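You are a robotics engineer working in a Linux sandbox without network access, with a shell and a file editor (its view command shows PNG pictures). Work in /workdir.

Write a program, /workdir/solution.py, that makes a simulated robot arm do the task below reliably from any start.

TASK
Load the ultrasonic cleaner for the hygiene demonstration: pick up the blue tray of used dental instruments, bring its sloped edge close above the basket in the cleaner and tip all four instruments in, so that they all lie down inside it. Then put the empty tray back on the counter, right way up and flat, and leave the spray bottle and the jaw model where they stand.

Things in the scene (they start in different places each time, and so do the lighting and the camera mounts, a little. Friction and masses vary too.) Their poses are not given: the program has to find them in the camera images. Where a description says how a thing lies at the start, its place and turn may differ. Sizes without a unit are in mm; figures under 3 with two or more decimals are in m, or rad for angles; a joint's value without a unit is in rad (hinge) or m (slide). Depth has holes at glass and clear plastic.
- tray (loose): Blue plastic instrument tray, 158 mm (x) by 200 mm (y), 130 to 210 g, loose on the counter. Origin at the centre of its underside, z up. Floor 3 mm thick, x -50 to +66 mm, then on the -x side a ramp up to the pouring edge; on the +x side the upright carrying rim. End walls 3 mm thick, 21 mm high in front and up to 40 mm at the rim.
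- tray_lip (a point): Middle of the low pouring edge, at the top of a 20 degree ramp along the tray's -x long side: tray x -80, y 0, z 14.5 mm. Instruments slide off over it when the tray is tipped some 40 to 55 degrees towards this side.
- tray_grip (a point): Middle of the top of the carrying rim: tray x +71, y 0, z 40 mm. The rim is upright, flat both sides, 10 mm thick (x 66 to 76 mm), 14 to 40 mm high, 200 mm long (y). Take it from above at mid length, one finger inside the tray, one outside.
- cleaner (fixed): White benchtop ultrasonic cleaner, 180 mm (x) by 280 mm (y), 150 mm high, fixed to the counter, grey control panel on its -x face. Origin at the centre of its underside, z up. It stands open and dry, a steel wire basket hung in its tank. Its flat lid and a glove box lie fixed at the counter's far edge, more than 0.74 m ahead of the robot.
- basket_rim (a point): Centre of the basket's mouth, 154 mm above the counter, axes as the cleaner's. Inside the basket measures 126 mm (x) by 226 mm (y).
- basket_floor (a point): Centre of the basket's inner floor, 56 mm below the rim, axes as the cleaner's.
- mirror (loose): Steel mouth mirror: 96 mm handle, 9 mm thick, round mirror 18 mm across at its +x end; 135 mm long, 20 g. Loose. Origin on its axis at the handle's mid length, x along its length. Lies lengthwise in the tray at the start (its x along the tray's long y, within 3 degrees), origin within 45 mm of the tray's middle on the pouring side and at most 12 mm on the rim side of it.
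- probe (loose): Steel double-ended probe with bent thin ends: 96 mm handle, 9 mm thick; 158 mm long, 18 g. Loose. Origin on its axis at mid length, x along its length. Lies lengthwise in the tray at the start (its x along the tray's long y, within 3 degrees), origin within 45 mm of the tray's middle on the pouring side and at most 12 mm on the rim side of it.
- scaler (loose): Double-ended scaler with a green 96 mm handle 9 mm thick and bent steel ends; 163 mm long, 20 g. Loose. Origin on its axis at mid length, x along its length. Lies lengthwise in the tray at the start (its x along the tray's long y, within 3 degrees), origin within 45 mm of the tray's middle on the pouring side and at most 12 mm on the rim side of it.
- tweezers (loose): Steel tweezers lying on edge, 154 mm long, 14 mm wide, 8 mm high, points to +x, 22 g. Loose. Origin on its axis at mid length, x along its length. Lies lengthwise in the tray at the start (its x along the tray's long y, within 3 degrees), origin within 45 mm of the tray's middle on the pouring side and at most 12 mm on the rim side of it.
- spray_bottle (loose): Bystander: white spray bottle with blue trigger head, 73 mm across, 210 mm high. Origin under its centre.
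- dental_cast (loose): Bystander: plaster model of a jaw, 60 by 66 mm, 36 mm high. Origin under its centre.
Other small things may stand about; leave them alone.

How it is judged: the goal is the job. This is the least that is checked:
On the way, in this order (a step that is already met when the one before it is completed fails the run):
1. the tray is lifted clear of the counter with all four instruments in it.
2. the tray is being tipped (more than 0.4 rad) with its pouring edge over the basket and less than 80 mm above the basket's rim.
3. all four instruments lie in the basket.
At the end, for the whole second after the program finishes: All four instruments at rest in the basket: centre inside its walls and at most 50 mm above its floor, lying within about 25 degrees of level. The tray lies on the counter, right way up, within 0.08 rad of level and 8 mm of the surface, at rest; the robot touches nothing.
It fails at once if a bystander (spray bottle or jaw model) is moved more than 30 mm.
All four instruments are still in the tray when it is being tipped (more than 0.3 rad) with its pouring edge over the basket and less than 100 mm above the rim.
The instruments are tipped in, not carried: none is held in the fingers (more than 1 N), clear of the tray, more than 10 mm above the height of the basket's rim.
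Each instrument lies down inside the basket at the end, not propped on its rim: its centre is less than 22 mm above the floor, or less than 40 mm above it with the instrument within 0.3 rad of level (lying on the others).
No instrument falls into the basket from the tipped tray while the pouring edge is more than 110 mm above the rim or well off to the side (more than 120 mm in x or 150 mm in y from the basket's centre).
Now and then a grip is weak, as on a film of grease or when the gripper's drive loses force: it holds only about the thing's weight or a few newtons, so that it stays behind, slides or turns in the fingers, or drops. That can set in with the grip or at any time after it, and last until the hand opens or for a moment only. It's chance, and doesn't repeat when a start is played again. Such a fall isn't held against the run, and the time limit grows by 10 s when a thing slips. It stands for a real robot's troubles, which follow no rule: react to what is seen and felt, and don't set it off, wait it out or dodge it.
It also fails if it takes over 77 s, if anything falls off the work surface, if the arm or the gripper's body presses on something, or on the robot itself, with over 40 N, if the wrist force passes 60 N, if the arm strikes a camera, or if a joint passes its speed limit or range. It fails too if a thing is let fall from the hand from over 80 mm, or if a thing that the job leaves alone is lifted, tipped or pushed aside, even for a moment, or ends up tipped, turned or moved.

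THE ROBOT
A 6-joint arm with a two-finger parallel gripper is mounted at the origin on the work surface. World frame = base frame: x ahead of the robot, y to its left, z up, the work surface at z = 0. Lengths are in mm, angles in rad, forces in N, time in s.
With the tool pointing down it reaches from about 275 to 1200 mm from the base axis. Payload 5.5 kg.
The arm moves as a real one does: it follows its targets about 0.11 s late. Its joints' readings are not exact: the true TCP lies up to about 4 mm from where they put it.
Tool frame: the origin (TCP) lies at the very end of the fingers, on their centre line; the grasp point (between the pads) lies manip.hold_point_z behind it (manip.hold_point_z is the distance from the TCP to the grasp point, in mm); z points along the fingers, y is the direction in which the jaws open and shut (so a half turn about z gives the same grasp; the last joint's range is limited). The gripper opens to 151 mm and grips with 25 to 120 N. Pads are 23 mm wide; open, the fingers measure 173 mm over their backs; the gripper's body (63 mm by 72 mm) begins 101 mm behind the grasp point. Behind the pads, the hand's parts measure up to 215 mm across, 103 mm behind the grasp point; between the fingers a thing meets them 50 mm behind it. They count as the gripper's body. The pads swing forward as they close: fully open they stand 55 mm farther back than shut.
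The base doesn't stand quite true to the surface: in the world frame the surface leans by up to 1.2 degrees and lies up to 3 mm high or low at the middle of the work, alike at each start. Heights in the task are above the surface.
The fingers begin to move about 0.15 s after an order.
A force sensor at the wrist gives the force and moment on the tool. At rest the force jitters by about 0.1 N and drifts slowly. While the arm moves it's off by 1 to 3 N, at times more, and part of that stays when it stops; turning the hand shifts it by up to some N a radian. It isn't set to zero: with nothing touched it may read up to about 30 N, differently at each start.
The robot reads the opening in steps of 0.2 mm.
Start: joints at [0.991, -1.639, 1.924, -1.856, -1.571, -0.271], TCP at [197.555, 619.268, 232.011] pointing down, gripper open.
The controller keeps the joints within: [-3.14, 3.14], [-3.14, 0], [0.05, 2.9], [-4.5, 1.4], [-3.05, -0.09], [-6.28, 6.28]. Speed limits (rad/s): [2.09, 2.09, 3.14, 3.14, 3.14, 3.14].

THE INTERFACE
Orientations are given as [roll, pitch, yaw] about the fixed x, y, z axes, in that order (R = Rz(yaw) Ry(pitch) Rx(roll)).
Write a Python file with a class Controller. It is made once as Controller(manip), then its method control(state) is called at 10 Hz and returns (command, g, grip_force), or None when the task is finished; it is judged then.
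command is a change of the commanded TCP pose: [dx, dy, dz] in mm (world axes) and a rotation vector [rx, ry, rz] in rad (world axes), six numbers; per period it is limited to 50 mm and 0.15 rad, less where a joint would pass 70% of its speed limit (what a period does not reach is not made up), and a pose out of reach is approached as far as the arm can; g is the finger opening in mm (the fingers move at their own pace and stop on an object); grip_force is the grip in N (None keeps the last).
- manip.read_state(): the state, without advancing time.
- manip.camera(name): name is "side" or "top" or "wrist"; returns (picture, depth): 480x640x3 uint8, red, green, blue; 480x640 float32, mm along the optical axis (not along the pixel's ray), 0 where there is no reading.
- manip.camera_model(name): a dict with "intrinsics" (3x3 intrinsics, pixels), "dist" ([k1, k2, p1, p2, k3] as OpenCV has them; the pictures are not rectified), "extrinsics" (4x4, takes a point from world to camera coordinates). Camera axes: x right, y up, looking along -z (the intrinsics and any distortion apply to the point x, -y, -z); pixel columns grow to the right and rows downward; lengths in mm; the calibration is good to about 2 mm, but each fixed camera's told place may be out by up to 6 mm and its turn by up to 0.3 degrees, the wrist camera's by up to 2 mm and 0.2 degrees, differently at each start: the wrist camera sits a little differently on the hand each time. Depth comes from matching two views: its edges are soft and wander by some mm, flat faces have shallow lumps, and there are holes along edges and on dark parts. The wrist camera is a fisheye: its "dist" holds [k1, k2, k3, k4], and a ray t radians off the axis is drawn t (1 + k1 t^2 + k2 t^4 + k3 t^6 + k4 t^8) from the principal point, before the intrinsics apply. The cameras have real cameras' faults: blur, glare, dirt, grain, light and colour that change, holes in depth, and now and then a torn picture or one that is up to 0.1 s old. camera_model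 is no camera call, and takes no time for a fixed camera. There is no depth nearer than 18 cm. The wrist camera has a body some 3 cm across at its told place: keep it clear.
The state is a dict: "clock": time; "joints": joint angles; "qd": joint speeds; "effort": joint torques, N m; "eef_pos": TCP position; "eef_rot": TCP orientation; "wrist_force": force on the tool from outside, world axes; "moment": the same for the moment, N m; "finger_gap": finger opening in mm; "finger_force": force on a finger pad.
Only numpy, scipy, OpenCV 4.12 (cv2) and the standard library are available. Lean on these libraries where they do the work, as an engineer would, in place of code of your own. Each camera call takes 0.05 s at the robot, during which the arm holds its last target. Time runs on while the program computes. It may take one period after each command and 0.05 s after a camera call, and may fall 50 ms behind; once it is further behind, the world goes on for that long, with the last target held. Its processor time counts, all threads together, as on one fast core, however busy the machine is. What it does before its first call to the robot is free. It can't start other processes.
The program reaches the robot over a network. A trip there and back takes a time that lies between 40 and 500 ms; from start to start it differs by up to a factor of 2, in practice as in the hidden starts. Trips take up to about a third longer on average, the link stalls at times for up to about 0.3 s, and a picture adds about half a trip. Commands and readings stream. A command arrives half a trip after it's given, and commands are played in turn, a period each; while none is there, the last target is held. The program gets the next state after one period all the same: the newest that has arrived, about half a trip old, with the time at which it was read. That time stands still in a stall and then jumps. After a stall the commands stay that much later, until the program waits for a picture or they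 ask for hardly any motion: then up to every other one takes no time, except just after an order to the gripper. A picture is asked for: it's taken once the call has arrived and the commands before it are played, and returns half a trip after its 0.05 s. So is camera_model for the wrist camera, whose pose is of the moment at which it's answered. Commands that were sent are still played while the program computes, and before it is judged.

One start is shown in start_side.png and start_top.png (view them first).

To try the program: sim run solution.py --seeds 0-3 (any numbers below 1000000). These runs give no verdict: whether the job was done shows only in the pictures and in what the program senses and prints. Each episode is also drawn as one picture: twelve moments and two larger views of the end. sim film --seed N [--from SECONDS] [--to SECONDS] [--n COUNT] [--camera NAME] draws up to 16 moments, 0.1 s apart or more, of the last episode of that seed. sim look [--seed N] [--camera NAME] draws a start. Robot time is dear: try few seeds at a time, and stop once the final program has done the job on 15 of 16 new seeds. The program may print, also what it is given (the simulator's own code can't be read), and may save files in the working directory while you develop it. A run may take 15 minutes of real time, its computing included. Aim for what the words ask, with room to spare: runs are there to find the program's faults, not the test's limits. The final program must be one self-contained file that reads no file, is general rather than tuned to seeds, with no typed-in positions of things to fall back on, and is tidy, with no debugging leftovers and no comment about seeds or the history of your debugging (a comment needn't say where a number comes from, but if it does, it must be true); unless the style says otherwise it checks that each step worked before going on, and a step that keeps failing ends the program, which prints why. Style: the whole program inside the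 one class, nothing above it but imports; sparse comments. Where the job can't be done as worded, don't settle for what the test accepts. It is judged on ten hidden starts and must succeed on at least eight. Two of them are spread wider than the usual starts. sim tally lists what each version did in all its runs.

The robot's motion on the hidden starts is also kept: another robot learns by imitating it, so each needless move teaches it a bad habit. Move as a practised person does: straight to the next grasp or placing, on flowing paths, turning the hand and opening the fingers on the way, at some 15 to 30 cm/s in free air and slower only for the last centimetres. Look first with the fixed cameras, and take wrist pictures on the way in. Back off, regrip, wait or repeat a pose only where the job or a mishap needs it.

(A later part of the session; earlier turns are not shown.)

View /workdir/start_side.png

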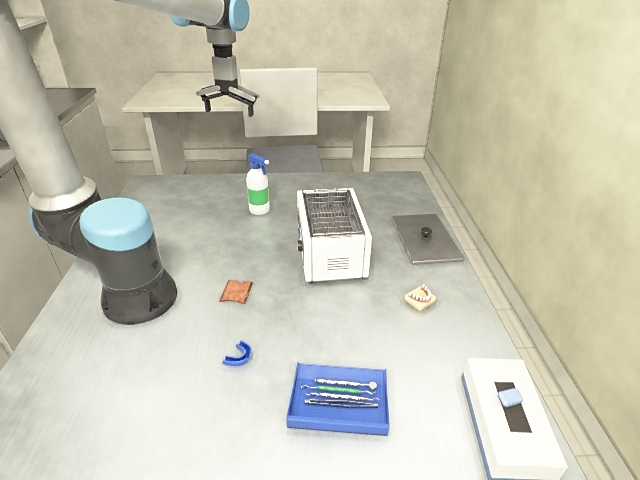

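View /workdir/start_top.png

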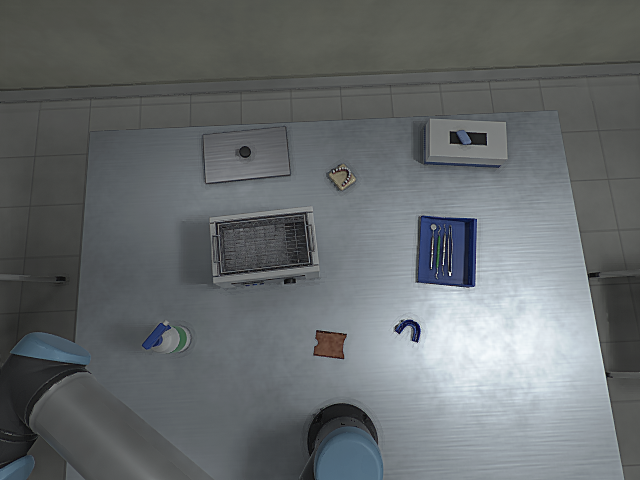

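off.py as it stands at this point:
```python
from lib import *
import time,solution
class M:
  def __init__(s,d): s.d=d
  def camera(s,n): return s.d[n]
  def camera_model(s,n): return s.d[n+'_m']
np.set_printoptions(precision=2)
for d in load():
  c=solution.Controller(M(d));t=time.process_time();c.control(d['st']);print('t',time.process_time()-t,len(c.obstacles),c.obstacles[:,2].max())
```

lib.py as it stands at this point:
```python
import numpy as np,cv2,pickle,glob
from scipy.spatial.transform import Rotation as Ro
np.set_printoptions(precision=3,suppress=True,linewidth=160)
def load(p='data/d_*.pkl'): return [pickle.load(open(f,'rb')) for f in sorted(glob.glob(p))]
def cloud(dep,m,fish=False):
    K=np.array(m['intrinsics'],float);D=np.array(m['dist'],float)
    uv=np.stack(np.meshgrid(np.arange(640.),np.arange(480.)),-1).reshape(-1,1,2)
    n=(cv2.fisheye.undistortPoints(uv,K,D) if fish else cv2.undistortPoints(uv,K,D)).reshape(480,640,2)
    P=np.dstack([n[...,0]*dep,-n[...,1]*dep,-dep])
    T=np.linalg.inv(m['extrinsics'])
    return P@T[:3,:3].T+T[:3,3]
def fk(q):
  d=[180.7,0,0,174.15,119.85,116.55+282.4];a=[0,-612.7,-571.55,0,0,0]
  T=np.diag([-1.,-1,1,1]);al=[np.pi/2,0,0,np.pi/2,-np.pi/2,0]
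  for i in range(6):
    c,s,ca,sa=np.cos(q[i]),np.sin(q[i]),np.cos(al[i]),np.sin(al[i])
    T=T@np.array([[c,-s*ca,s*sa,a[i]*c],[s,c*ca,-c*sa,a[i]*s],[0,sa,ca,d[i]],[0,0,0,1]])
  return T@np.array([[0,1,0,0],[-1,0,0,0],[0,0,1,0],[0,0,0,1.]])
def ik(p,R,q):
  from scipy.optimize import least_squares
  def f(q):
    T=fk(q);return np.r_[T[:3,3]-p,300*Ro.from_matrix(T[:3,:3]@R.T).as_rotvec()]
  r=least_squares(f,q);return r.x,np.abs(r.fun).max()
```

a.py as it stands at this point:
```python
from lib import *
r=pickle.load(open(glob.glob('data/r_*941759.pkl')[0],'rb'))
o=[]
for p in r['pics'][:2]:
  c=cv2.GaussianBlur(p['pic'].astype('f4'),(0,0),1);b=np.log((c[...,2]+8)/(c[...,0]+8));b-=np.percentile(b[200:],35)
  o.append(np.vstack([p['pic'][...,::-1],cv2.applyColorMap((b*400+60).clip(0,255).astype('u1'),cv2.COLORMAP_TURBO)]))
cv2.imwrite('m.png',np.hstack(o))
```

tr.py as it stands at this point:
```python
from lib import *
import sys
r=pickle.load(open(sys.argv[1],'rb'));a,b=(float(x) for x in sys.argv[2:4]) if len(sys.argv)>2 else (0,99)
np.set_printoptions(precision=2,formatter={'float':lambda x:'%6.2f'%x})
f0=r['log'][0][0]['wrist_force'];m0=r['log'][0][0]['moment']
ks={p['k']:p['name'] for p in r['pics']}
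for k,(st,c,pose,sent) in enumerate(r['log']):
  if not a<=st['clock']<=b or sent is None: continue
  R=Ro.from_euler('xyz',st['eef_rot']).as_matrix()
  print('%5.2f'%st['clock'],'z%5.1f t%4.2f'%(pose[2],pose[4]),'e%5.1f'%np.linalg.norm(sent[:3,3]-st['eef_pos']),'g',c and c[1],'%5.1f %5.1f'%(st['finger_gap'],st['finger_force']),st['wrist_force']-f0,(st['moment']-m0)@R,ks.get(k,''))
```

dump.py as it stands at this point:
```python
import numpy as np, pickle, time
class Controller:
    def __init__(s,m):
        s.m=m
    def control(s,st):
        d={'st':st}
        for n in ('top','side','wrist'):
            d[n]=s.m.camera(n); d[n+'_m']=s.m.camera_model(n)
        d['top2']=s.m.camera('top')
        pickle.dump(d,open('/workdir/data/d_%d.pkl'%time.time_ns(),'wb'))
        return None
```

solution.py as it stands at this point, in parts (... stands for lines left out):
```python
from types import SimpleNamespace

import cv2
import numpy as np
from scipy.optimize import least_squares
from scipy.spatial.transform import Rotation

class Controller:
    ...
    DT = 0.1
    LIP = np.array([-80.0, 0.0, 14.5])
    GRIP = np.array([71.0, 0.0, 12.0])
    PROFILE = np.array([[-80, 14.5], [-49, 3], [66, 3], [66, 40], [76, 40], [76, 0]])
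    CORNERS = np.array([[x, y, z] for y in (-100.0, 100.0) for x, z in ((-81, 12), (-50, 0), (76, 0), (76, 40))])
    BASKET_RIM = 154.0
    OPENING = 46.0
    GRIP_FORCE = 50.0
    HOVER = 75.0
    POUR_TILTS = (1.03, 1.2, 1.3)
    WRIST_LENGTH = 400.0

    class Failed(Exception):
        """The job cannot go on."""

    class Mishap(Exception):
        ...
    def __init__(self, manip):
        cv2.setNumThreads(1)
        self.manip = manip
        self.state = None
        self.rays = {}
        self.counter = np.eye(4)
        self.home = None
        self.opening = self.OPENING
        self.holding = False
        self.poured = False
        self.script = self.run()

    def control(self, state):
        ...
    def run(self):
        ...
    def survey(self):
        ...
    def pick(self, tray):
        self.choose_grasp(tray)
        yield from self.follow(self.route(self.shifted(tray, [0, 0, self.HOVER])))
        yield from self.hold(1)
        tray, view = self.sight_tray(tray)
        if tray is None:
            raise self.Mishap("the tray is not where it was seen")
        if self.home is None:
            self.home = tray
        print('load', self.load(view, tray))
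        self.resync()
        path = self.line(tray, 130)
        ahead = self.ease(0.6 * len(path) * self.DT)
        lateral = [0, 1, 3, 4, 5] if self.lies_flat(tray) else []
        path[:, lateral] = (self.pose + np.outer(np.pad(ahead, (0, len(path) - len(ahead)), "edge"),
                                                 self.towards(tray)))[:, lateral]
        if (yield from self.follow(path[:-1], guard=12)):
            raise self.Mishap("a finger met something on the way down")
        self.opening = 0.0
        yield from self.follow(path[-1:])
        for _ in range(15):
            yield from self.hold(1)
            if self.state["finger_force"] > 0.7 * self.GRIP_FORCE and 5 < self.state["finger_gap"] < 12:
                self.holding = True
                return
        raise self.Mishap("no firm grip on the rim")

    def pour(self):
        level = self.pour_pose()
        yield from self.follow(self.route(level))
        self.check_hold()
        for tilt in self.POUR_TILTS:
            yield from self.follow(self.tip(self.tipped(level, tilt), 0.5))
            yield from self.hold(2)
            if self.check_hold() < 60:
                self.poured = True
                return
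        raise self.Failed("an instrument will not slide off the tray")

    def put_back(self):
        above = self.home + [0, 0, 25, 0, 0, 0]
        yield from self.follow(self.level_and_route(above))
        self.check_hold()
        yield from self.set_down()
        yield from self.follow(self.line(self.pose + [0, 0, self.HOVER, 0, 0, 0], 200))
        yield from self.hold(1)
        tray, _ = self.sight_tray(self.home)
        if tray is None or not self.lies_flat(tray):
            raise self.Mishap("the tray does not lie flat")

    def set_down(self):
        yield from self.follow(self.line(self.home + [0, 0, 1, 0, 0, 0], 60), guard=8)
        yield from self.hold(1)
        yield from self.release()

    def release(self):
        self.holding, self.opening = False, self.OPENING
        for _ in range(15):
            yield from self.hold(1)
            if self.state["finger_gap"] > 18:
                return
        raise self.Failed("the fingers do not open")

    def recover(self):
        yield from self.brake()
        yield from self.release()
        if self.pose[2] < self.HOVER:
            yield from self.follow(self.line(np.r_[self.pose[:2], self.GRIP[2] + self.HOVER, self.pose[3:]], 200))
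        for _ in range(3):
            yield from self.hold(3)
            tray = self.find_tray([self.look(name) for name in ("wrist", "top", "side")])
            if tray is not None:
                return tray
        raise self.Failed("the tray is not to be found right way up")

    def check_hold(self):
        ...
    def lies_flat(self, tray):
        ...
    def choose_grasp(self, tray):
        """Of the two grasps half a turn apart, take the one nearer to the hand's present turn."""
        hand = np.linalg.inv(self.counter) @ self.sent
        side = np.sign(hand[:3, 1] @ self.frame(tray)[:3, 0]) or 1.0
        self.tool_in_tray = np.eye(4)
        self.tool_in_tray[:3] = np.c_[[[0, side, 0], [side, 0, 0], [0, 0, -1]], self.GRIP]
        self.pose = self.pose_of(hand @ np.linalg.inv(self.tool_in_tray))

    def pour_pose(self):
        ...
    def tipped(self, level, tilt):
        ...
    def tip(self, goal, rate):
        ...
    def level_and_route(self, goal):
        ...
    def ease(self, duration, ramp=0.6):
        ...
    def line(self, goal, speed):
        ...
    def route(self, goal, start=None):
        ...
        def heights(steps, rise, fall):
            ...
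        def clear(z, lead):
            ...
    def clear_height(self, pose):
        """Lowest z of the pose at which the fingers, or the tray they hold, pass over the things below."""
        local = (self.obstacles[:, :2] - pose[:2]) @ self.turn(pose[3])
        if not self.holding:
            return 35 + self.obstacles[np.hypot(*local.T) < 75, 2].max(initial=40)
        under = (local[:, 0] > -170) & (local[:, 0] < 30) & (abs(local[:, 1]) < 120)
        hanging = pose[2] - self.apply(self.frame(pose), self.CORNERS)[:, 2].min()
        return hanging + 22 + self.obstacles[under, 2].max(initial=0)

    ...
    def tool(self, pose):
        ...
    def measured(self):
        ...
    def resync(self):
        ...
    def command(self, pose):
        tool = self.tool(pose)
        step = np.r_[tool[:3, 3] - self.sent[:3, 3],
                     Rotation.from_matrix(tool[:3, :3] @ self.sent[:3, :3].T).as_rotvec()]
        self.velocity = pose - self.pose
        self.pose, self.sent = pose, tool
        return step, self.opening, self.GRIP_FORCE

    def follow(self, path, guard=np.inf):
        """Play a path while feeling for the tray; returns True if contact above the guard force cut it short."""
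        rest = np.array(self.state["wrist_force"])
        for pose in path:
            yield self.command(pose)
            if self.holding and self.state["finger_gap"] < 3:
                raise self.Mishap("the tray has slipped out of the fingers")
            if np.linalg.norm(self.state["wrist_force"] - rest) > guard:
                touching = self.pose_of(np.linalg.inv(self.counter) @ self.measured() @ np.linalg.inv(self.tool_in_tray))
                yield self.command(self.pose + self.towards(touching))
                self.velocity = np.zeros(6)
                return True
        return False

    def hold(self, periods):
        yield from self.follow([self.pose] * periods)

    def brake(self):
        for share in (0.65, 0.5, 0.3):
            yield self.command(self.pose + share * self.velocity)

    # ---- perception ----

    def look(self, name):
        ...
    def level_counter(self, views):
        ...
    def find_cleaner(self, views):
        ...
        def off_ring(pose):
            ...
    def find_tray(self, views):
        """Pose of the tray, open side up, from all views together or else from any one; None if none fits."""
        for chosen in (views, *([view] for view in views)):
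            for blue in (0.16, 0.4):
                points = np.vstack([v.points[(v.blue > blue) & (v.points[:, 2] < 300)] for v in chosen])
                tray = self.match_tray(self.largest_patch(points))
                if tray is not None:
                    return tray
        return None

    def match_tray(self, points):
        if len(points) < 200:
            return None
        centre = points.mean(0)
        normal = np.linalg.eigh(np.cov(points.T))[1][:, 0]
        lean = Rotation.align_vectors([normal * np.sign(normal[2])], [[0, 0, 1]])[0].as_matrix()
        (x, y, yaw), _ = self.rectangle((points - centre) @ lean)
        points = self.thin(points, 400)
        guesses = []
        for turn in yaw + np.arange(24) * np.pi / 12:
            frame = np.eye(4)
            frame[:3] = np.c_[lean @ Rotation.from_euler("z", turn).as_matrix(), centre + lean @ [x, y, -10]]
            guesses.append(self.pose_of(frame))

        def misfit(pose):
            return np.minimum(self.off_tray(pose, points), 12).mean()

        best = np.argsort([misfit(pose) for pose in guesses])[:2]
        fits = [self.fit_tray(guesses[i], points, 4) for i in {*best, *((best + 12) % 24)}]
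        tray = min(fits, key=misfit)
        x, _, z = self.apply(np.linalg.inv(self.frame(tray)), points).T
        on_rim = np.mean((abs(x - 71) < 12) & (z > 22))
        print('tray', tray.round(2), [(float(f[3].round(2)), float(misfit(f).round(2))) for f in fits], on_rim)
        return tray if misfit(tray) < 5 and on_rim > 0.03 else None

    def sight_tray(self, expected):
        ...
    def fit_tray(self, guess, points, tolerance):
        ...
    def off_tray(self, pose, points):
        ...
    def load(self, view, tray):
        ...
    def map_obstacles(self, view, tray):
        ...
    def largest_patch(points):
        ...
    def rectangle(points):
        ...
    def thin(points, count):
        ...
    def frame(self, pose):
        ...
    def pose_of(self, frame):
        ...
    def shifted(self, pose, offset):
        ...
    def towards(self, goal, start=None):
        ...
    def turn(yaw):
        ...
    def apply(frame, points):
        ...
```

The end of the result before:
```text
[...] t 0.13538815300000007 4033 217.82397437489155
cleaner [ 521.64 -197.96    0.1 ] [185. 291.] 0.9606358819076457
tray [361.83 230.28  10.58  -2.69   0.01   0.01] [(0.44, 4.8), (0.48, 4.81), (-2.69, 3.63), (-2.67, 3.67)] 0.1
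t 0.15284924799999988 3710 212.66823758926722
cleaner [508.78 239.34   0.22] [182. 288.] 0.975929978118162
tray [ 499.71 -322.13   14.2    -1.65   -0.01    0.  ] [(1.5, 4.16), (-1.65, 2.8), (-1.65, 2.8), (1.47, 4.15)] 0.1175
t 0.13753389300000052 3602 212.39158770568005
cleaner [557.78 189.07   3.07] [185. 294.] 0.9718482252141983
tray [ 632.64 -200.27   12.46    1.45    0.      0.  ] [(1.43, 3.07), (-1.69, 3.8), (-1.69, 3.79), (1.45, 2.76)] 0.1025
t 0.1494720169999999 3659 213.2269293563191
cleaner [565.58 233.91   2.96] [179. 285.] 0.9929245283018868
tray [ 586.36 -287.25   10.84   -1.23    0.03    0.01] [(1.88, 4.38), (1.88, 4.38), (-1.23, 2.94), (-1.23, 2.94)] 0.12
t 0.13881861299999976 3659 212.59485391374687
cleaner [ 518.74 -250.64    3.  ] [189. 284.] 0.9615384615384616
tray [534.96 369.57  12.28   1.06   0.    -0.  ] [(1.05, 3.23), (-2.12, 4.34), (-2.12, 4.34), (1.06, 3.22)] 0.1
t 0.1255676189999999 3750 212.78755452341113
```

```bash
cd /workdir; python3 - <<'E'
s=open('solution.py').read()
s=s.replace("""from all views together or else from any one; None if none fits.\"\"\"
        for chosen in (views, *([view] for view in views)):""","""from the first view, all together or another; None if none fits.\"\"\"
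        for chosen in (views[:1], views, *([view] for view in views[1:])):""")
s=s.replace("""        (x, y, yaw), _ = self.rectangle((points - centre) @ lean)
""","""        (x, y, yaw), size = self.rectangle((points - centre) @ lean)
        if size[0] < 140 or size[1] < 185:
            return None
""")
s=s.replace("hanging + 22","hanging + 26")
s=s.replace("self.home + [0, 0, 25, 0, 0, 0]","self.home + [0, 0, 28, 0, 0, 0]")
open('solution.py','w').write(s)
s=open('logwrap.txt').read()
s=s.replace("        s.log.append(","""        if r is not None and s.holding and s.inj is None:
            if eval(INJ,dict(np=np,s=s,p=s.pose,d=np.hypot(*(s.pose[:2]-s.home[:2])))): s.inj=6;print('INJECT',st['clock'],s.pose)
        if r is not None and s.inj:
            s.inj-=1
            if r[1]==0: r=(r[0],13.,r[2])
        s.log.append(""")
s=s.replace("s.log=[];","s.inj=None;s.log=[];").replace("if PEEK and not s.holding","if PEEK and not s.holding and s.poured")
s=s.replace("PEEK=True","PEEK=True\nINJ='False'")
open('logwrap.txt','w').write(s)
E
python3 off.py | grep -v "^cleaner\|^t " | cut -c1-150
cat > inj.sh <<'E'
#!/bin/bash
# inj.sh name seeds cond [peek]
(cat solution.py; sed "s/^INJ=.*/INJ='$3'/; s/^PEEK=.*/PEEK=${4:-False}/" logwrap.txt) > dev_$1.py
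sim run dev_$1.py --seeds $2 > out_$1.txt 2>&1
E
chmod +x inj.sh; mv data/r_* old/
./inj.sh a 100 'd>40' & ./inj.sh b 101 'd>200' & ./inj.sh c 102 'p[4]<-0.1' & ./inj.sh d 103 'p[4]<-0.8' & wait; cat out_[a-d].txt | cut -c1-200
```

```text
tray [ 553.84 -227.76   10.49    0.91    0.02    0.01] [(0.91, 2.74), (-2.24, 3.4)] 0.075
tray [538.6  180.23  13.49  -1.94   0.    -0.  ] [(1.21, 3.73), (-1.94, 2.52)] 0.1075
tray [ 614.84 -129.64   14.35   -0.48   -0.01   -0.  ] [(2.65, 3.73), (-0.48, 2.79)] 0.075
tray [576.97 196.08  11.54   0.66   0.01   0.01] [(0.66, 2.65), (-2.47, 3.73)] 0.085
tray [560.35 206.77   9.35   0.85   0.01  -0.  ] [(0.85, 2.52), (-2.31, 3.39)] 0.0675
tray [ 570.97 -129.99   12.32   -2.7    -0.     -0.01] [(0.49, 3.83), (-2.7, 2.83), (-2.69, 2.84), (0.49, 3.83)] 0.0975
tray [407.67 249.97  13.15  -1.75  -0.01  -0.  ] [(1.39, 3.16), (-1.75, 2.44)] 0.0775
tray [ 535.93 -158.91   14.48   -2.72    0.01    0.01] [(0.4, 3.36), (-2.72, 2.62)] 0.075
tray [ 472.38 -110.91   15.48    1.22    0.01    0.  ] [(1.22, 2.39), (1.22, 2.39), (-1.93, 3.23), (-1.91, 3.23)] 0.075
tray [468.96 187.52  11.18  -1.97   0.    -0.  ] [(1.17, 3.65), (1.2, 3.72), (-1.97, 2.72), (-1.97, 2.71)] 0.0875
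tray [522.07 212.63  11.97   2.16  -0.02  -0.  ] [(2.16, 2.74), (-0.97, 3.51)] 0.0675
tray [ 494.98 -264.64   13.19    3.03   -0.      0.01] [(3.03, 2.52), (-0.14, 3.25)] 0.08
tray [ 512.14 -263.45   11.03    0.23    0.01    0.01] [(0.23, 2.62), (3.37, 3.56), (-2.91, 3.56), (0.21, 2.62)] 0.0925
tray [515.58 207.53  12.32  -1.46   0.02   0.01] [(1.7, 3.5), (-1.46, 2.6)] 0.0775
tray [ 383.1  -357.04    9.15   -1.87    0.01    0.01] [(1.26, 3.65), (-1.87, 2.58)] 0.1075
tray [ 459.89 -389.28   13.62   -2.11    0.01    0.  ] [(1.03, 4.02), (1.03, 4.02), (-2.11, 2.86), (-2.1, 2.86)] 0.105
tray [ 551.57 -339.49    9.49   -2.18    0.     -0.01] [(0.96, 3.57), (0.98, 3.59), (-2.18, 2.46), (-2.18, 2.46)] 0.09
tray [621.98 159.68  12.25  -0.48  -0.01   0.  ] [(2.66, 3.43), (-0.48, 2.6), (-0.48, 2.6), (2.65, 3.44)] 0.07
tray [534.24 378.91   9.76   1.13  -0.     0.01] [(1.13, 2.62), (-2.01, 3.55)] 0.0875
tray [ 473.72 -190.58   10.22    2.07    0.01    0.01] [(2.07, 2.82), (-1.06, 3.73)] 0.0975
tray [ 506.49 -217.94   12.32    2.15    0.     -0.  ] [(2.15, 2.86), (-1.01, 3.84), (-1.02, 3.84), (2.15, 2.86)] 0.105
tray [ 572.27 -238.82   12.51   -2.51    0.01   -0.01] [(0.66, 3.6), (-2.51, 2.74)] 0.075
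tray [547.55 262.05  12.37   1.1    0.01   0.  ] [(1.1, 2.33), (-2.04, 3.65)] 0.105
tray [361.71 229.09  10.18  -2.72   0.     0.01] [(0.44, 3.59), (-2.72, 2.7)] 0.085
tray [ 493.25 -321.5    12.14   -1.66   -0.01   -0.01] [(1.47, 3.79), (-1.71, 2.69), (-1.66, 2.53), (1.49, 3.77)] 0.0875
tray [ 625.65 -196.16   11.58    1.46   -0.      0.  ] [(1.46, 2.44), (-1.64, 3.37)] 0.0825
tray [ 586.24 -289.13   10.49   -1.25    0.01   -0.  ] [(1.91, 3.8), (-1.25, 2.8)] 0.0925
tray [530.18 374.04  11.46   1.05  -0.01   0.  ] [(1.05, 2.62), (-2.08, 3.7)] 0.0825
seed 100: stopped at 28.55 s: the force at the wrist passed 60 N (28.55 s, 0.1 s of it while the program computed)
  peaks (forces smoothed over 0.04 s; joint_speed as a share of its limit): {'wrist_N': 61.18, 'joint_speed': 0.54}
  printed:
    cleaner [554.4  211.84   2.92] [178. 286.] 0.9871944121071012
    tray [ 494.22 -262.53   12.91    3.02    0.     -0.  ] [(3.02, 2.72), (-0.14, 3.56)] 0.0975
    sight [-2.051  5.88   5.571 -0.002  0.002 -0.   ] 0.87
    load 3064
    INJECT 6.475 [ 470.286 -198.354   93.048    3.004    0.002   -0.   ]
    7.4 s: the tray has slipped out of the fingers
    tray [ 466.59 -170.02   14.25    2.99    0.04   -0.01] [(2.99, 3.14), (-0.12, 3.58)] 0.03
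    tray [ 465.23 -170.78   15.65    3.02    0.02   -0.  ] [(3.02, 2.97), (-0.12, 3.53)] 0.045
    sight [-1.116  1.552  1.973 -0.018 -0.019  0.002] 0.86
    load 2320
    sight [-0.08  -2.234 -0.354  0.011 -0.008  0.001] 0.86
    hold 14.3 [-0.08  -2.234 -0.354  0.011 -0.008  0.001] load 2752
    sight [ 0.088  2.073  0.169 -0.024  0.006  0.02 ] 0.96
    hold 17.2 [ 0.088  2.073  0.169 -0.024  0.006  0.02 ] load 28
    sight [-0.028 -1.921 -0.041 -0.001 -0.003 -0.001] 0.93
    hold 20.9 [-0.028 -1.921 -0.041 -0.001 -0.003 -0.001] load 0
    sight [-0.146  3.005 -0.015 -0.002  0.053 -0.002] 0.97
    23.2 s: the tray does not lie flat
    tray [ 491.58 -255.19   17.42   -3.27    0.06   -0.  ] [(-0.15, 2.94), (-0.15, 2.94), (3.01, 1.37), (-3.27, 1.37)] 0.0775
    sight [ 0.966 -0.293 -0.686  0.006  0.     0.001] 0.96
    load 0
    sight [ 0.166  0.038 -0.281  0.007 -0.004  0.001] 0.95
    hold 27.5 [ 0.166  0.038 -0.281  0.007 -0.004  0.001] load 0
seed 100 drawn, picture: /workdir/pics/film_37_100.png
1 run
seed 101: stopped at 11.03 s: the arm or the gripper's body pressed on something with over 40 N (gripper body on cleaner_c0) (11.03 s, 0.05 s of it while the program computed)
  peaks (forces smoothed over 0.04 s; joint_speed as a share of its limit): {'wrist_N': 34.4, 'joint_speed': 0.43}
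  printed:
    cleaner [ 494.45 -172.28    0.04] [179. 288.] 0.971830985915493
    tray [468.43 187.44  10.28  -1.97   0.01   0.  ] [(1.19, 3.49), (1.19, 3.49), (-1.97, 2.69), (-1.97, 2.69)] 0.08
    sight [-0.114 -4.152  3.071  0.002  0.    -0.002] 0.88
    load 2740
    INJECT 6.0 [392.229 -24.524 199.571   3.668   0.     -0.001]
    7.0 s: the tray has slipped out of the fingers
    tray [395.78   8.81  14.19  -1.73   0.04  -0.01] [(1.39, 5.99), (1.44, 5.94), (-1.73, 2.82), (-1.73, 2.82)] 0.1925
seed 101 drawn, picture: /workdir/pics/film_39_101.png
1 run
seed 102: stopped at 14.95 s: the force at the wrist passed 60 N (14.95 s, 0.12 s of it while the program computed)
  peaks (forces smoothed over 0.04 s; joint_speed as a share of its limit): {'wrist_N': 63.59, 'joint_speed': 0.7}
  printed:
    cleaner [512.36 222.51   3.04] [176. 288.] 0.9834586466165414
    tray [ 472.45 -112.45   16.47    1.21   -0.      0.01] [(1.21, 2.69), (1.21, 2.69), (-1.91, 3.57), (-1.91, 3.57)] 0.085
    sight [-7.222 -4.758 -3.56   0.018  0.004  0.002] 0.93
    load 3068
    sight [-1.781 -2.344 -0.393 -0.004 -0.011 -0.001] 0.82
    hold 8.0 [-1.781 -2.344 -0.393 -0.004 -0.011 -0.001] load 3628
    INJECT 8.725 [681.801 202.939 209.12   -0.105  -0.138  -0.001]
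    9.6 s: the tray has slipped out of the fingers
    tray [671.24 230.69   2.35  -0.3    1.17  -0.2 ] [(-0.3, 2.85), (1.46, 5.89), (3.03, 5.49), (-0.3, 2.85)] 0.255
seed 102 drawn, picture: /workdir/pics/film_40_102.png
1 run
seed 103: ran (18.71 s, 0.05 s of it while the program computed)
  peaks (forces smoothed over 0.04 s; joint_speed as a share of its limit): {'wrist_N': 12.16, 'joint_speed': 0.42}
  printed:
    cleaner [ 541.5  -235.07    0.17] [187. 289.] 0.9773071104387292
    tray [520.21 212.85  10.91   2.18  -0.     0.  ] [(2.18, 2.6), (-0.97, 3.29)] 0.0525
    sight [  0.37  -15.128  -1.076  -0.01    0.005   0.009] 0.88
    load 2856
    sight [ 1.885 -1.233 -0.544  0.011 -0.008  0.001] 0.83
    hold 7.6 [ 1.885 -1.233 -0.544  0.011 -0.008  0.001] load 3948
    INJECT 9.6583 [ 414.873 -257.673  286.29     3.319   -0.8      0.   ]
    sight [-2.147 -0.254 -1.063 -0.017 -0.004  0.014] 0.97
    hold 10.7 [-2.147 -0.254 -1.063 -0.017 -0.004  0.014] load 0
    sight [ 1.025  1.089  0.123 -0.001 -0.005 -0.001] 0.96
    hold 14.7 [ 1.025  1.089  0.123 -0.001 -0.005 -0.001] load 0
    sight [ 0.779 -0.788  0.136  0.001 -0.002 -0.   ] 0.96
    Done: the tray is empty and lies flat on the counter.
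    end 17.2167
    /workdir/data/r_1799223643013659321.pkl
seed 103 drawn, picture: /workdir/pics/film_38_103.png
1 run
```

View /workdir/pics/film_37_100.png

View /workdir/pics/film_39_101.png

View /workdir/pics/film_40_102.png

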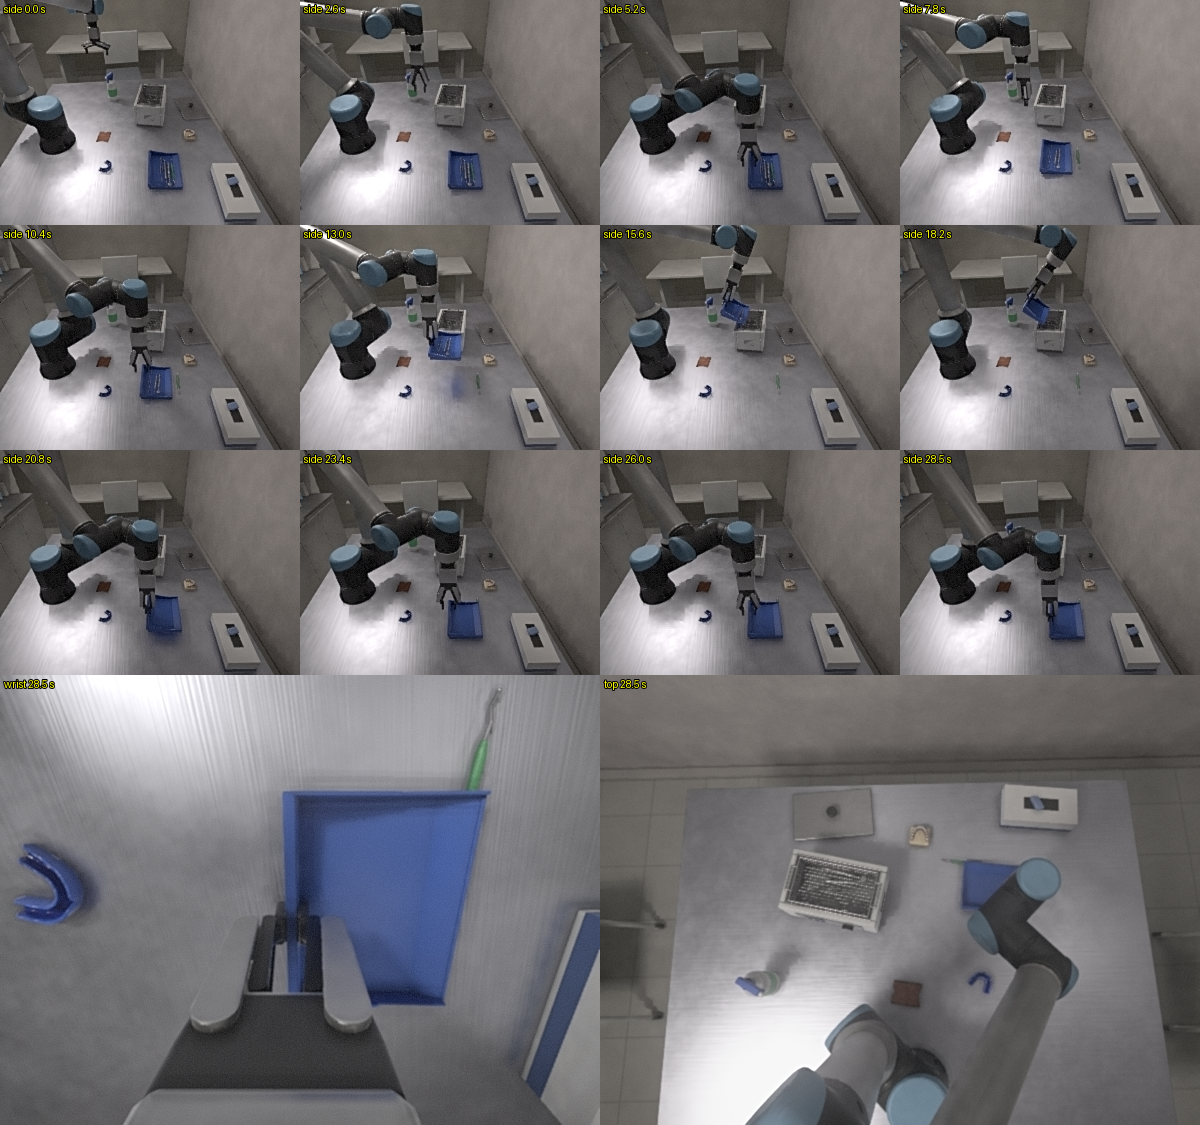

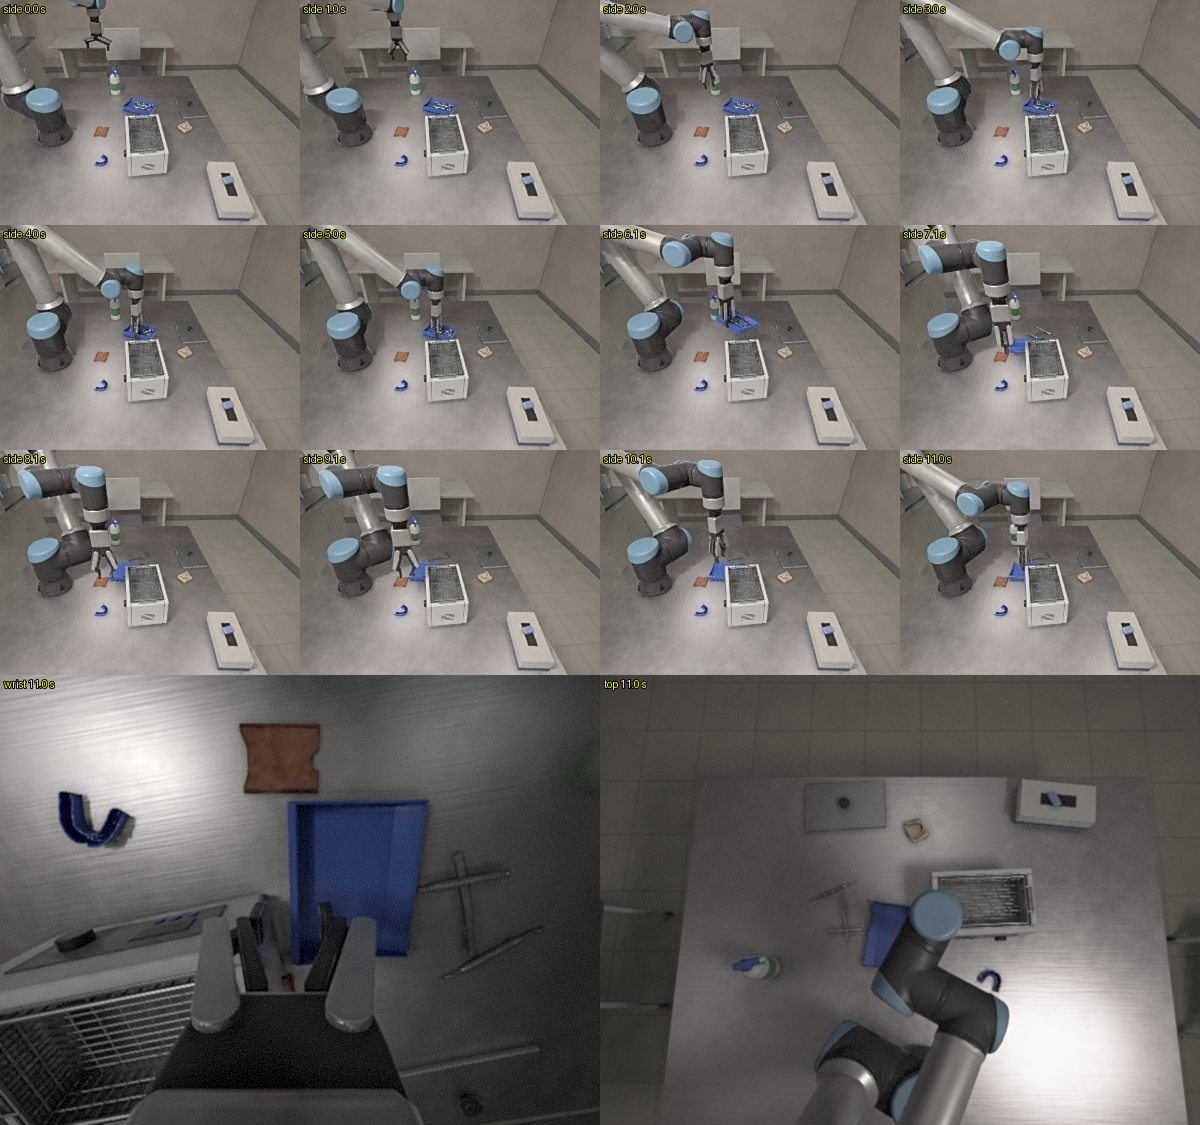

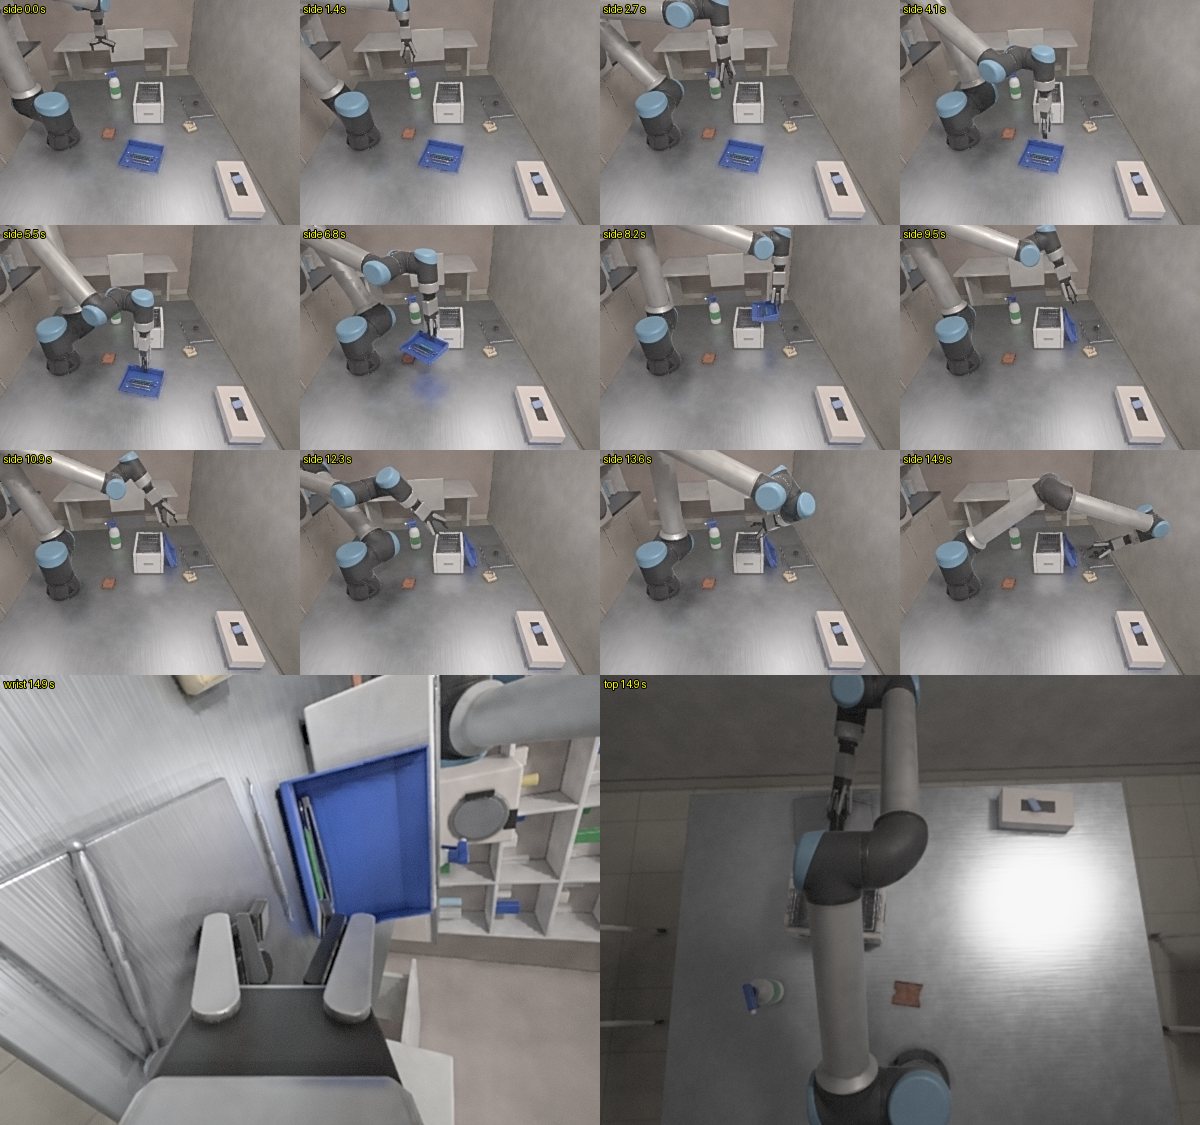

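```bash
cd /workdir; cat > a.py <<'E'
from lib import *
F=sorted(glob.glob('old/r_*'))
for f in F[:2]:
  r=pickle.load(open(f,'rb'));p=[p for p in r['pics'] if p['name']=='side'][-1];st=p['st']
  P=cloud(p['dep'],p['model'])[p['dep']>0];L=(P-st['eef_pos'])@Ro.from_euler('xyz',st['eef_rot']).as_matrix()
  L=L[(abs(L[:,0])<130)&(abs(L[:,1])<130)]
  for z in range(0,260,20):
    s=L[(-L[:,2]>z)&(-L[:,2]<z+20)]
    if len(s)>5:print(z,np.percentile(s[:,0],[2,98]).round(),np.percentile(s[:,1],[2,98]).round(),end=' | ')
  print()
for f in F[2:]+glob.glob('data/r_*'):
  L=pickle.load(open(f,'rb'))['log'];o=[(round(s['finger_gap'],2),round(s['finger_force'],1)) for s,c,_,_ in L if c is not None and c[1]==0 and s['finger_force']>35]
  if o:print(o[:4],np.min(o,0),np.max(o,0))
E
python3 a.py; python3 tr.py data/r_*659321.pkl 9.4 11
```

```text
0 [-5. 53.] [-51.  34.] | 20 [-6. 26.] [-33.  36.] | 40 [-8. 63.] [-38.  50.] | 60 [-14.  30.] [-48.  53.] | 80 [-15.  31.] [-45.  52.] | 100 [-15.  29.] [-40.  44.] | 120 [-14.  29.] [-34.  40.] | 140 [-16.  15.] [-30.  36.] | 160 [-13.  24.] [-29.  35.] | 180 [-16.   3.] [-30.  36.] | 200 [-17.   9.] [-31.  37.] | 220 [-17.  13.] [-29.  37.] | 240 [-15.  14.] [-29.  36.] | 
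0 [-15.  22.] [-33.  38.] | 20 [-12.  11.] [-34.  34.] | 40 [-17.  21.] [-48.  74.] | 60 [-25.  17.] [-52.  54.] | 80 [-23.  21.] [-45.  54.] | 100 [-24.  18.] [-44.  40.] | 120 [-22.  18.] [-38.  30.] | 140 [-24.  15.] [-33.  25.] | 160 [-24.  14.] [-35.  35.] | 180 [-25.  12.] [-36.  23.] | 200 [-24.  12.] [-37.  28.] | 220 [-25.  12.] [-36.  33.] | 240 [-23.  12.] [-32.  18.] | 
[(7.17, 51.2), (7.17, 51.3), (7.17, 50.1), (7.17, 50.0)] [ 7.17 50.  ] [ 7.17 51.3 ]
[(7.41, 50.6), (7.41, 51.0), (7.41, 49.9), (7.41, 49.9)] [ 7.41 49.9 ] [ 7.41 51.  ]
[(7.41, 51.0), (7.41, 51.1), (7.41, 50.2), (7.41, 49.8)] [ 7.41 49.8 ] [ 7.41 51.1 ]
[(7.41, 51.1), (7.41, 51.1), (7.41, 49.9), (7.41, 49.9)] [ 7.17 49.9 ] [ 7.41 51.1 ]
[(7.41, 51.1), (7.41, 51.3), (7.41, 50.4), (7.41, 49.8)] [ 6.45 49.8 ] [ 7.41 53.9 ]
[(7.41, 51.5), (7.41, 51.3), (7.41, 50.6), (7.41, 49.9)] [ 6.93 49.9 ] [ 7.41 53.1 ]
 9.47 z276.9 t-0.70 e 19.2 g 0.0   7.4  50.3 [  0.21  -0.16  -3.38] [ -1.79   0.12  -0.06] 
 9.56 z281.7 t-0.75 e 19.9 g 0.0   7.4  50.3 [ -0.48  -0.26  -3.54] [ -1.92   0.12  -0.06] 
 9.66 z286.3 t-0.80 e 19.9 g 13.0   7.4  50.3 [ -0.02   0.30  -3.44] [ -2.07   0.11  -0.06] 
 9.76 z290.6 t-0.85 e 20.0 g 13.0   7.4  50.4 [ -0.64   0.38  -2.29] [ -2.20   0.10  -0.07] 
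 9.86 z294.5 t-0.90 e 20.1 g 13.0   7.4  50.4 [ -0.58   1.16  -2.15] [ -2.31   0.10  -0.06] 
 9.96 z298.1 t-0.95 e 20.0 g 13.0  12.9   0.1 [  0.05   0.88  -0.26] [ -2.10   0.16  -0.08] 
10.06 z300.8 t-0.99 e 18.7 g 13.0  12.9   4.1 [ -0.05   0.39  -3.64] [ -2.40   0.10  -0.08] 
10.16 z302.4 t-1.02 e 15.2 g 13.0  12.9   0.7 [  0.20   0.51  -2.33] [ -2.78   0.08  -0.07] 
10.26 z303.0 t-1.03 e 10.2 g 0.0  12.9   0.7 [  0.05  -0.11  -1.95] [ -2.87   0.08  -0.08] 
10.36 z303.1 t-1.03 e  5.2 g 0.0  12.9   0.7 [  0.24   0.35  -2.94] [ -2.95   0.11  -0.09] 
10.45 z303.1 t-1.03 e  2.2 g 0.0  12.9   0.7 [ -0.27  -0.07  -3.59] [ -3.01   0.07  -0.08] 
10.56 z303.1 t-1.03 e  0.6 g 0.0   6.9  53.1 [ -0.71   0.70  -3.76] [ -3.10   0.14  -0.09] 
10.66 z301.9 t-1.03 e  0.3 g 0.0   6.9  52.9 [ -0.70   0.30  -2.85] [ -2.98   0.09  -0.09] wrist
10.93 z300.9 t-1.01 e  2.8 g 0.0   6.9  52.9 [ -0.57   0.55  -2.87] [ -2.98   0.09  -0.09]
```

```bash
cd /workdir; python3 - <<'E'
s=open('solution.py').read()
def rep(a,b):
    global s
    assert a in s,a
    s=s.replace(a,b)
rep("    GRIP_FORCE = 50.0\n","    GRIP_FORCE = 50.0\n    TIGHT_FORCE = 95.0\n")
rep("""        self.holding = False
        self.poured""","""        self.force = self.GRIP_FORCE
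        self.holding = False
        self.poured""")
rep("""        self.resync()
        path = self.line(tray, 130)
""","""        self.resync()
        yield from self.grasp(tray)

    def grasp(self, tray):
        path = self.line(tray, 130)
""")
rep("""                self.holding = True
""","""                self.holding, self.held_gap = True, self.state["finger_gap"]
""")
rep("0.7 * self.GRIP_FORCE","0.9 * self.GRIP_FORCE")
rep("""        level = self.pour_pose()
        yield from self.follow(self.route(level))
        self.check_hold()
""","""        level = yield from self.carry()
        self.check_hold()
""")
rep("""    def put_back(self):
        above = self.home + [0, 0, 28, 0, 0, 0]
        yield from self.follow(self.level_and_route(above))
        self.check_hold()
        yield from self.set_down()
""","""    def carry(self):
        \"\"\"Bring the tray over the basket; if it slips in the first half of the way, set it down and grip anew.\"\"\"
        for _ in range(3):
            level = self.pour_pose()
            path = self.route(level)
            for step, pose in enumerate(path):
                yield from self.follow([pose])
                if self.force == self.TIGHT_FORCE and step < len(path) / 2:
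                    break
            else:
                return level
            yield from self.brake()
            yield from self.set_down()
            self.choose_grasp(self.home)
            yield from self.grasp(self.home)
        raise self.Failed("the tray keeps slipping")

    def put_back(self):
        yield from self.set_down()
""")
rep("""    def set_down(self):
""","""    def set_down(self):
        yield from self.follow(self.level_and_route(self.home + [0, 0, 28, 0, 0, 0]))
        self.check_hold()
""")
rep("""        self.holding, self.opening = False, self.OPENING
""","""        self.holding, self.opening, self.force = False, self.OPENING, self.GRIP_FORCE
""")
rep("return step, self.opening, self.GRIP_FORCE","return step, self.opening, self.force")
rep("""            if self.holding and self.state["finger_gap"] < 3:
                raise self.Mishap("the tray has slipped out of the fingers")
""","""            if self.holding:
                self.feel_grip()
""")
rep("""    def hold(self, periods):""","""    def feel_grip(self):
        \"\"\"A rim that moves between the pads changes the gap and the pad force: squeeze harder at once.\"\"\"
        gap, force = self.state["finger_gap"], self.state["finger_force"]
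        if gap < 1.5:
            raise self.Mishap("the tray has slipped out of the fingers")
        if self.force != self.TIGHT_FORCE and (abs(gap - self.held_gap) > 0.4 or not -5 < force - self.force < 2.6):
            print(f"{self.state['clock']:.1f} s: the tray is slipping")
            self.force = self.TIGHT_FORCE

    def hold(self, periods):""")
rep("""            tray = self.find_tray([self.look(name) for name in ("wrist", "top", "side")])
            if tray is not None:
""","""            tray = self.find_tray([self.look(name) for name in ("wrist", "top", "side")])
            if tray is not None:
""")
rep("""        \"\"\"Of the two grasps half a turn apart, take the one nearer to the hand's present turn.\"\"\"
        hand = np.linalg.inv(self.counter) @ self.sent
        side = np.sign(hand[:3, 1] @ self.frame(tray)[:3, 0]) or 1.0
        self.tool_in_tray = np.eye(4)
        self.tool_in_tray[:3] = np.c_[[[0, side, 0], [side, 0, 0], [0, 0, -1]], self.GRIP]
        self.pose = self.pose_of(hand @ np.linalg.inv(self.tool_in_tray))
""","""        \"\"\"The grasp nearest the middle of the rim, and to the hand's present turn, that has room.\"\"\"
        if np.hypot(*tray[4:]) > 0.9:
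            raise self.Failed("the tray stands too steeply to be taken by its rim")
        hand = np.linalg.inv(self.counter) @ self.sent
        nearer = np.sign(hand[:3, 1] @ self.frame(tray)[:3, 0]) or 1.0
        for along, side in product((0, 30, -30, 60, -60), (nearer, -nearer)):
            grasp = np.eye(4)
            grasp[:3] = np.c_[[[0, side, 0], [side, 0, 0], [0, 0, -1]], self.GRIP + [0, along, 0]]
            x, y, z = self.apply(np.linalg.inv(self.frame(tray) @ grasp), self.obstacles).T
            fingers = (abs(x) < 18) & (abs(y) < 38) & (z < 0)
            body = (abs(x) < 38) & (abs(y) < 58) & (z < -50)
            camera = (abs(x - self.camera_in_tool[0, 3]) < 30) & (abs(y) < 35) & (z < -190)
            if np.sum(fingers | body | camera) < 4:
                self.tool_in_tray = grasp
                self.pose = self.pose_of(hand @ np.linalg.inv(grasp))
                return
        raise self.Failed("there is no room for the hand at the tray's rim")
""")
rep("from types","from itertools import product\nfrom types")
rep("""    def brake(self):
        for share""","""    def brake(self):
        for share""")
open('solution.py','w').write(s)
s=open('logwrap.txt').read()
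s=s.replace("        if r is None:\n            f=","        if r is None or (st['wrist_force']**2).sum()>35**2:\n            f=").replace("%time.time_ns()","%s.id").replace("s.inj=None;","s.inj=None;s.id=time.time_ns();")
open('logwrap.txt','w').write(s)
E
cat > kin.py <<'E'
from lib import *
import solution,io,contextlib
class M:
  def __init__(s,d): s.d=d
  def camera(s,n): return s.d[n]
  def camera_model(s,n): return s.d[n+'_m']
for d in load():
  c=solution.Controller(M(d));c.state=d['st']
  with contextlib.redirect_stdout(io.StringIO()): t=c.survey()
  c.home=t;c.choose_grasp(t);P=[];n=[]
  def go(p):
    n.append(len(p));P.extend(p);c.pose=p[-1]
  go(c.route(c.shifted(t,[0,0,75])));go(c.line(t,130));c.holding=True
  lv=c.pour_pose();go(c.route(lv));go(c.tip(c.tipped(lv,1.03),.5));go(c.level_and_route(t+[0,0,28,0,0,0]))
  q=d['st']['joints'];Q=[q];X=[]
  for p in P:
    T=c.tool(p);q,e=ik(T[:3,3],T[:3,:3],q);Q.append(q);X.append(T[:3,3])
  Q=np.array(Q);v=np.linalg.norm(np.diff(X,axis=0),axis=1)*10
  print(n,'along',c.tool_in_tray[1,3],'yaw %.1f>%.1f'%(t[3],c.wrap(lv[3]) if 0 else lv[3]%6.283),'js',(abs(np.diff(Q,axis=0)).max(0)*10/[2.09,2.09,3.14,3.14,3.14,3.14]).max().round(2),'v',v.max().round(),'a',(np.linalg.norm(np.diff(X,2,axis=0),axis=1).max()*100).round(),'q3',Q[:,2].max().round(2),'q5',Q[:,4].max().round(2),'q6',Q[:,5].min().round(1),Q[:,5].max().round(1))
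E
python3 kin.py
```

```text
[40, 10, 24, 26, 33] along 0.0 yaw 0.9>6.1 js 0.46 v 559.0 a 1740.0 q3 2.49 q5 -1.57 q6 -3.2 -0.3
[27, 10, 26, 26, 36] along 0.0 yaw -1.9>3.2 js 0.42 v 385.0 a 1090.0 q3 2.39 q5 -1.56 q6 -2.8 -0.3
[38, 10, 26, 26, 35] along 0.0 yaw -0.5>6.1 js 0.56 v 653.0 a 2216.0 q3 2.54 q5 -1.56 q6 -1.7 -0.3
[27, 10, 26, 26, 35] along 0.0 yaw 0.7>0.2 js 0.45 v 525.0 a 1694.0 q3 2.5 q5 -0.53 q6 -3.0 -0.3
[26, 10, 29, 26, 38] along 0.0 yaw 0.9>6.2 js 0.42 v 470.0 a 1473.0 q3 2.64 q5 -0.62 q6 -2.5 -0.3
[37, 10, 28, 26, 37] along 0.0 yaw -2.7>3.1 js 0.32 v 336.0 a 934.0 q3 2.32 q5 -1.51 q6 -2.5 -0.3
[25, 10, 23, 26, 32] along 0.0 yaw -1.8>3.0 js 0.42 v 394.0 a 1131.0 q3 2.47 q5 -1.56 q6 -0.3 1.4
[37, 10, 27, 26, 36] along 0.0 yaw -2.7>3.3 js 0.33 v 329.0 a 843.0 q3 2.33 q5 -1.56 q6 -2.6 -0.3
[35, 10, 22, 26, 31] along 0.0 yaw 1.2>6.2 js 0.49 v 496.0 a 1545.0 q3 2.56 q5 -1.56 q6 -3.4 -0.3
[25, 10, 26, 26, 35] along 0.0 yaw -2.0>3.2 js 0.44 v 374.0 a 1053.0 q3 2.42 q5 -1.56 q6 -2.7 -0.3
[27, 10, 30, 26, 39] along 0.0 yaw 2.2>3.3 js 0.41 v 403.0 a 1175.0 q3 2.32 q5 -1.56 q6 -2.8 -0.3
[40, 10, 28, 26, 37] along 0.0 yaw 3.0>2.9 js 0.36 v 329.0 a 891.0 q3 2.35 q5 -1.4 q6 -2.3 -0.3
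[41, 10, 29, 26, 38] along 0.0 yaw 0.2>6.3 js 0.42 v 475.0 a 1438.0 q3 2.51 q5 -1.56 q6 -2.6 -0.3
[25, 10, 26, 26, 35] along 0.0 yaw -1.5>6.3 js 0.48 v 520.0 a 1590.0 q3 2.53 q5 -0.69 q6 -2.4 -0.0
[43, 10, 31, 26, 40] along 0.0 yaw -1.9>3.0 js 0.43 v 350.0 a 775.0 q3 2.39 q5 -1.4 q6 -0.9 2.0
[46, 10, 30, 26, 39] along 0.0 yaw -2.1>3.3 js 0.38 v 332.0 a 789.0 q3 2.34 q5 -1.56 q6 -3.6 -0.3
[47, 10, 30, 26, 39] along 0.0 yaw -2.2>3.1 js 0.37 v 349.0 a 947.0 q3 2.33 q5 -1.48 q6 -3.4 -0.3
[29, 10, 23, 26, 32] along 0.0 yaw -0.5>6.2 js 0.52 v 576.0 a 1848.0 q3 2.58 q5 -0.7 q6 -2.4 -0.3
[21, 10, 29, 26, 38] along 0.0 yaw 1.1>0.0 js 0.53 v 489.0 a 1491.0 q3 2.62 q5 -0.61 q6 -2.6 -0.3
[38, 10, 24, 26, 33] along 0.0 yaw 2.1>3.2 js 0.35 v 344.0 a 813.0 q3 2.41 q5 -1.57 q6 -1.6 -0.3
[39, 10, 27, 26, 36] along 0.0 yaw 2.2>2.9 js 0.35 v 349.0 a 904.0 q3 2.34 q5 -1.36 q6 -1.4 -0.3
[41, 10, 27, 26, 36] along 0.0 yaw -2.5>3.2 js 0.34 v 345.0 a 890.0 q3 2.34 q5 -1.56 q6 -2.9 -0.3
[27, 10, 28, 26, 37] along 0.0 yaw 1.1>0.2 js 0.46 v 453.0 a 1394.0 q3 2.49 q5 -0.53 q6 -3.1 -0.3
[26, 10, 24, 26, 33] along 0.0 yaw -2.7>3.2 js 0.39 v 364.0 a 986.0 q3 2.54 q5 -1.57 q6 -2.7 -0.3
[42, 10, 28, 26, 37] along 0.0 yaw -1.7>3.4 js 0.42 v 320.0 a 817.0 q3 2.34 q5 -1.56 q6 -0.9 1.5
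[40, 10, 22, 26, 31] along 0.0 yaw 1.5>6.2 js 0.57 v 629.0 a 2035.0 q3 2.54 q5 -1.57 q6 -0.6 1.7
[43, 10, 27, 26, 36] along 0.0 yaw -1.2>6.1 js 0.46 v 540.0 a 1654.0 q3 2.46 q5 -1.56 q6 -1.4 -0.3
[21, 10, 33, 26, 42] along 0.0 yaw 1.1>6.1 js 0.51 v 498.0 a 1520.0 q3 2.58 q5 -0.73 q6 -2.4 -0.3
```

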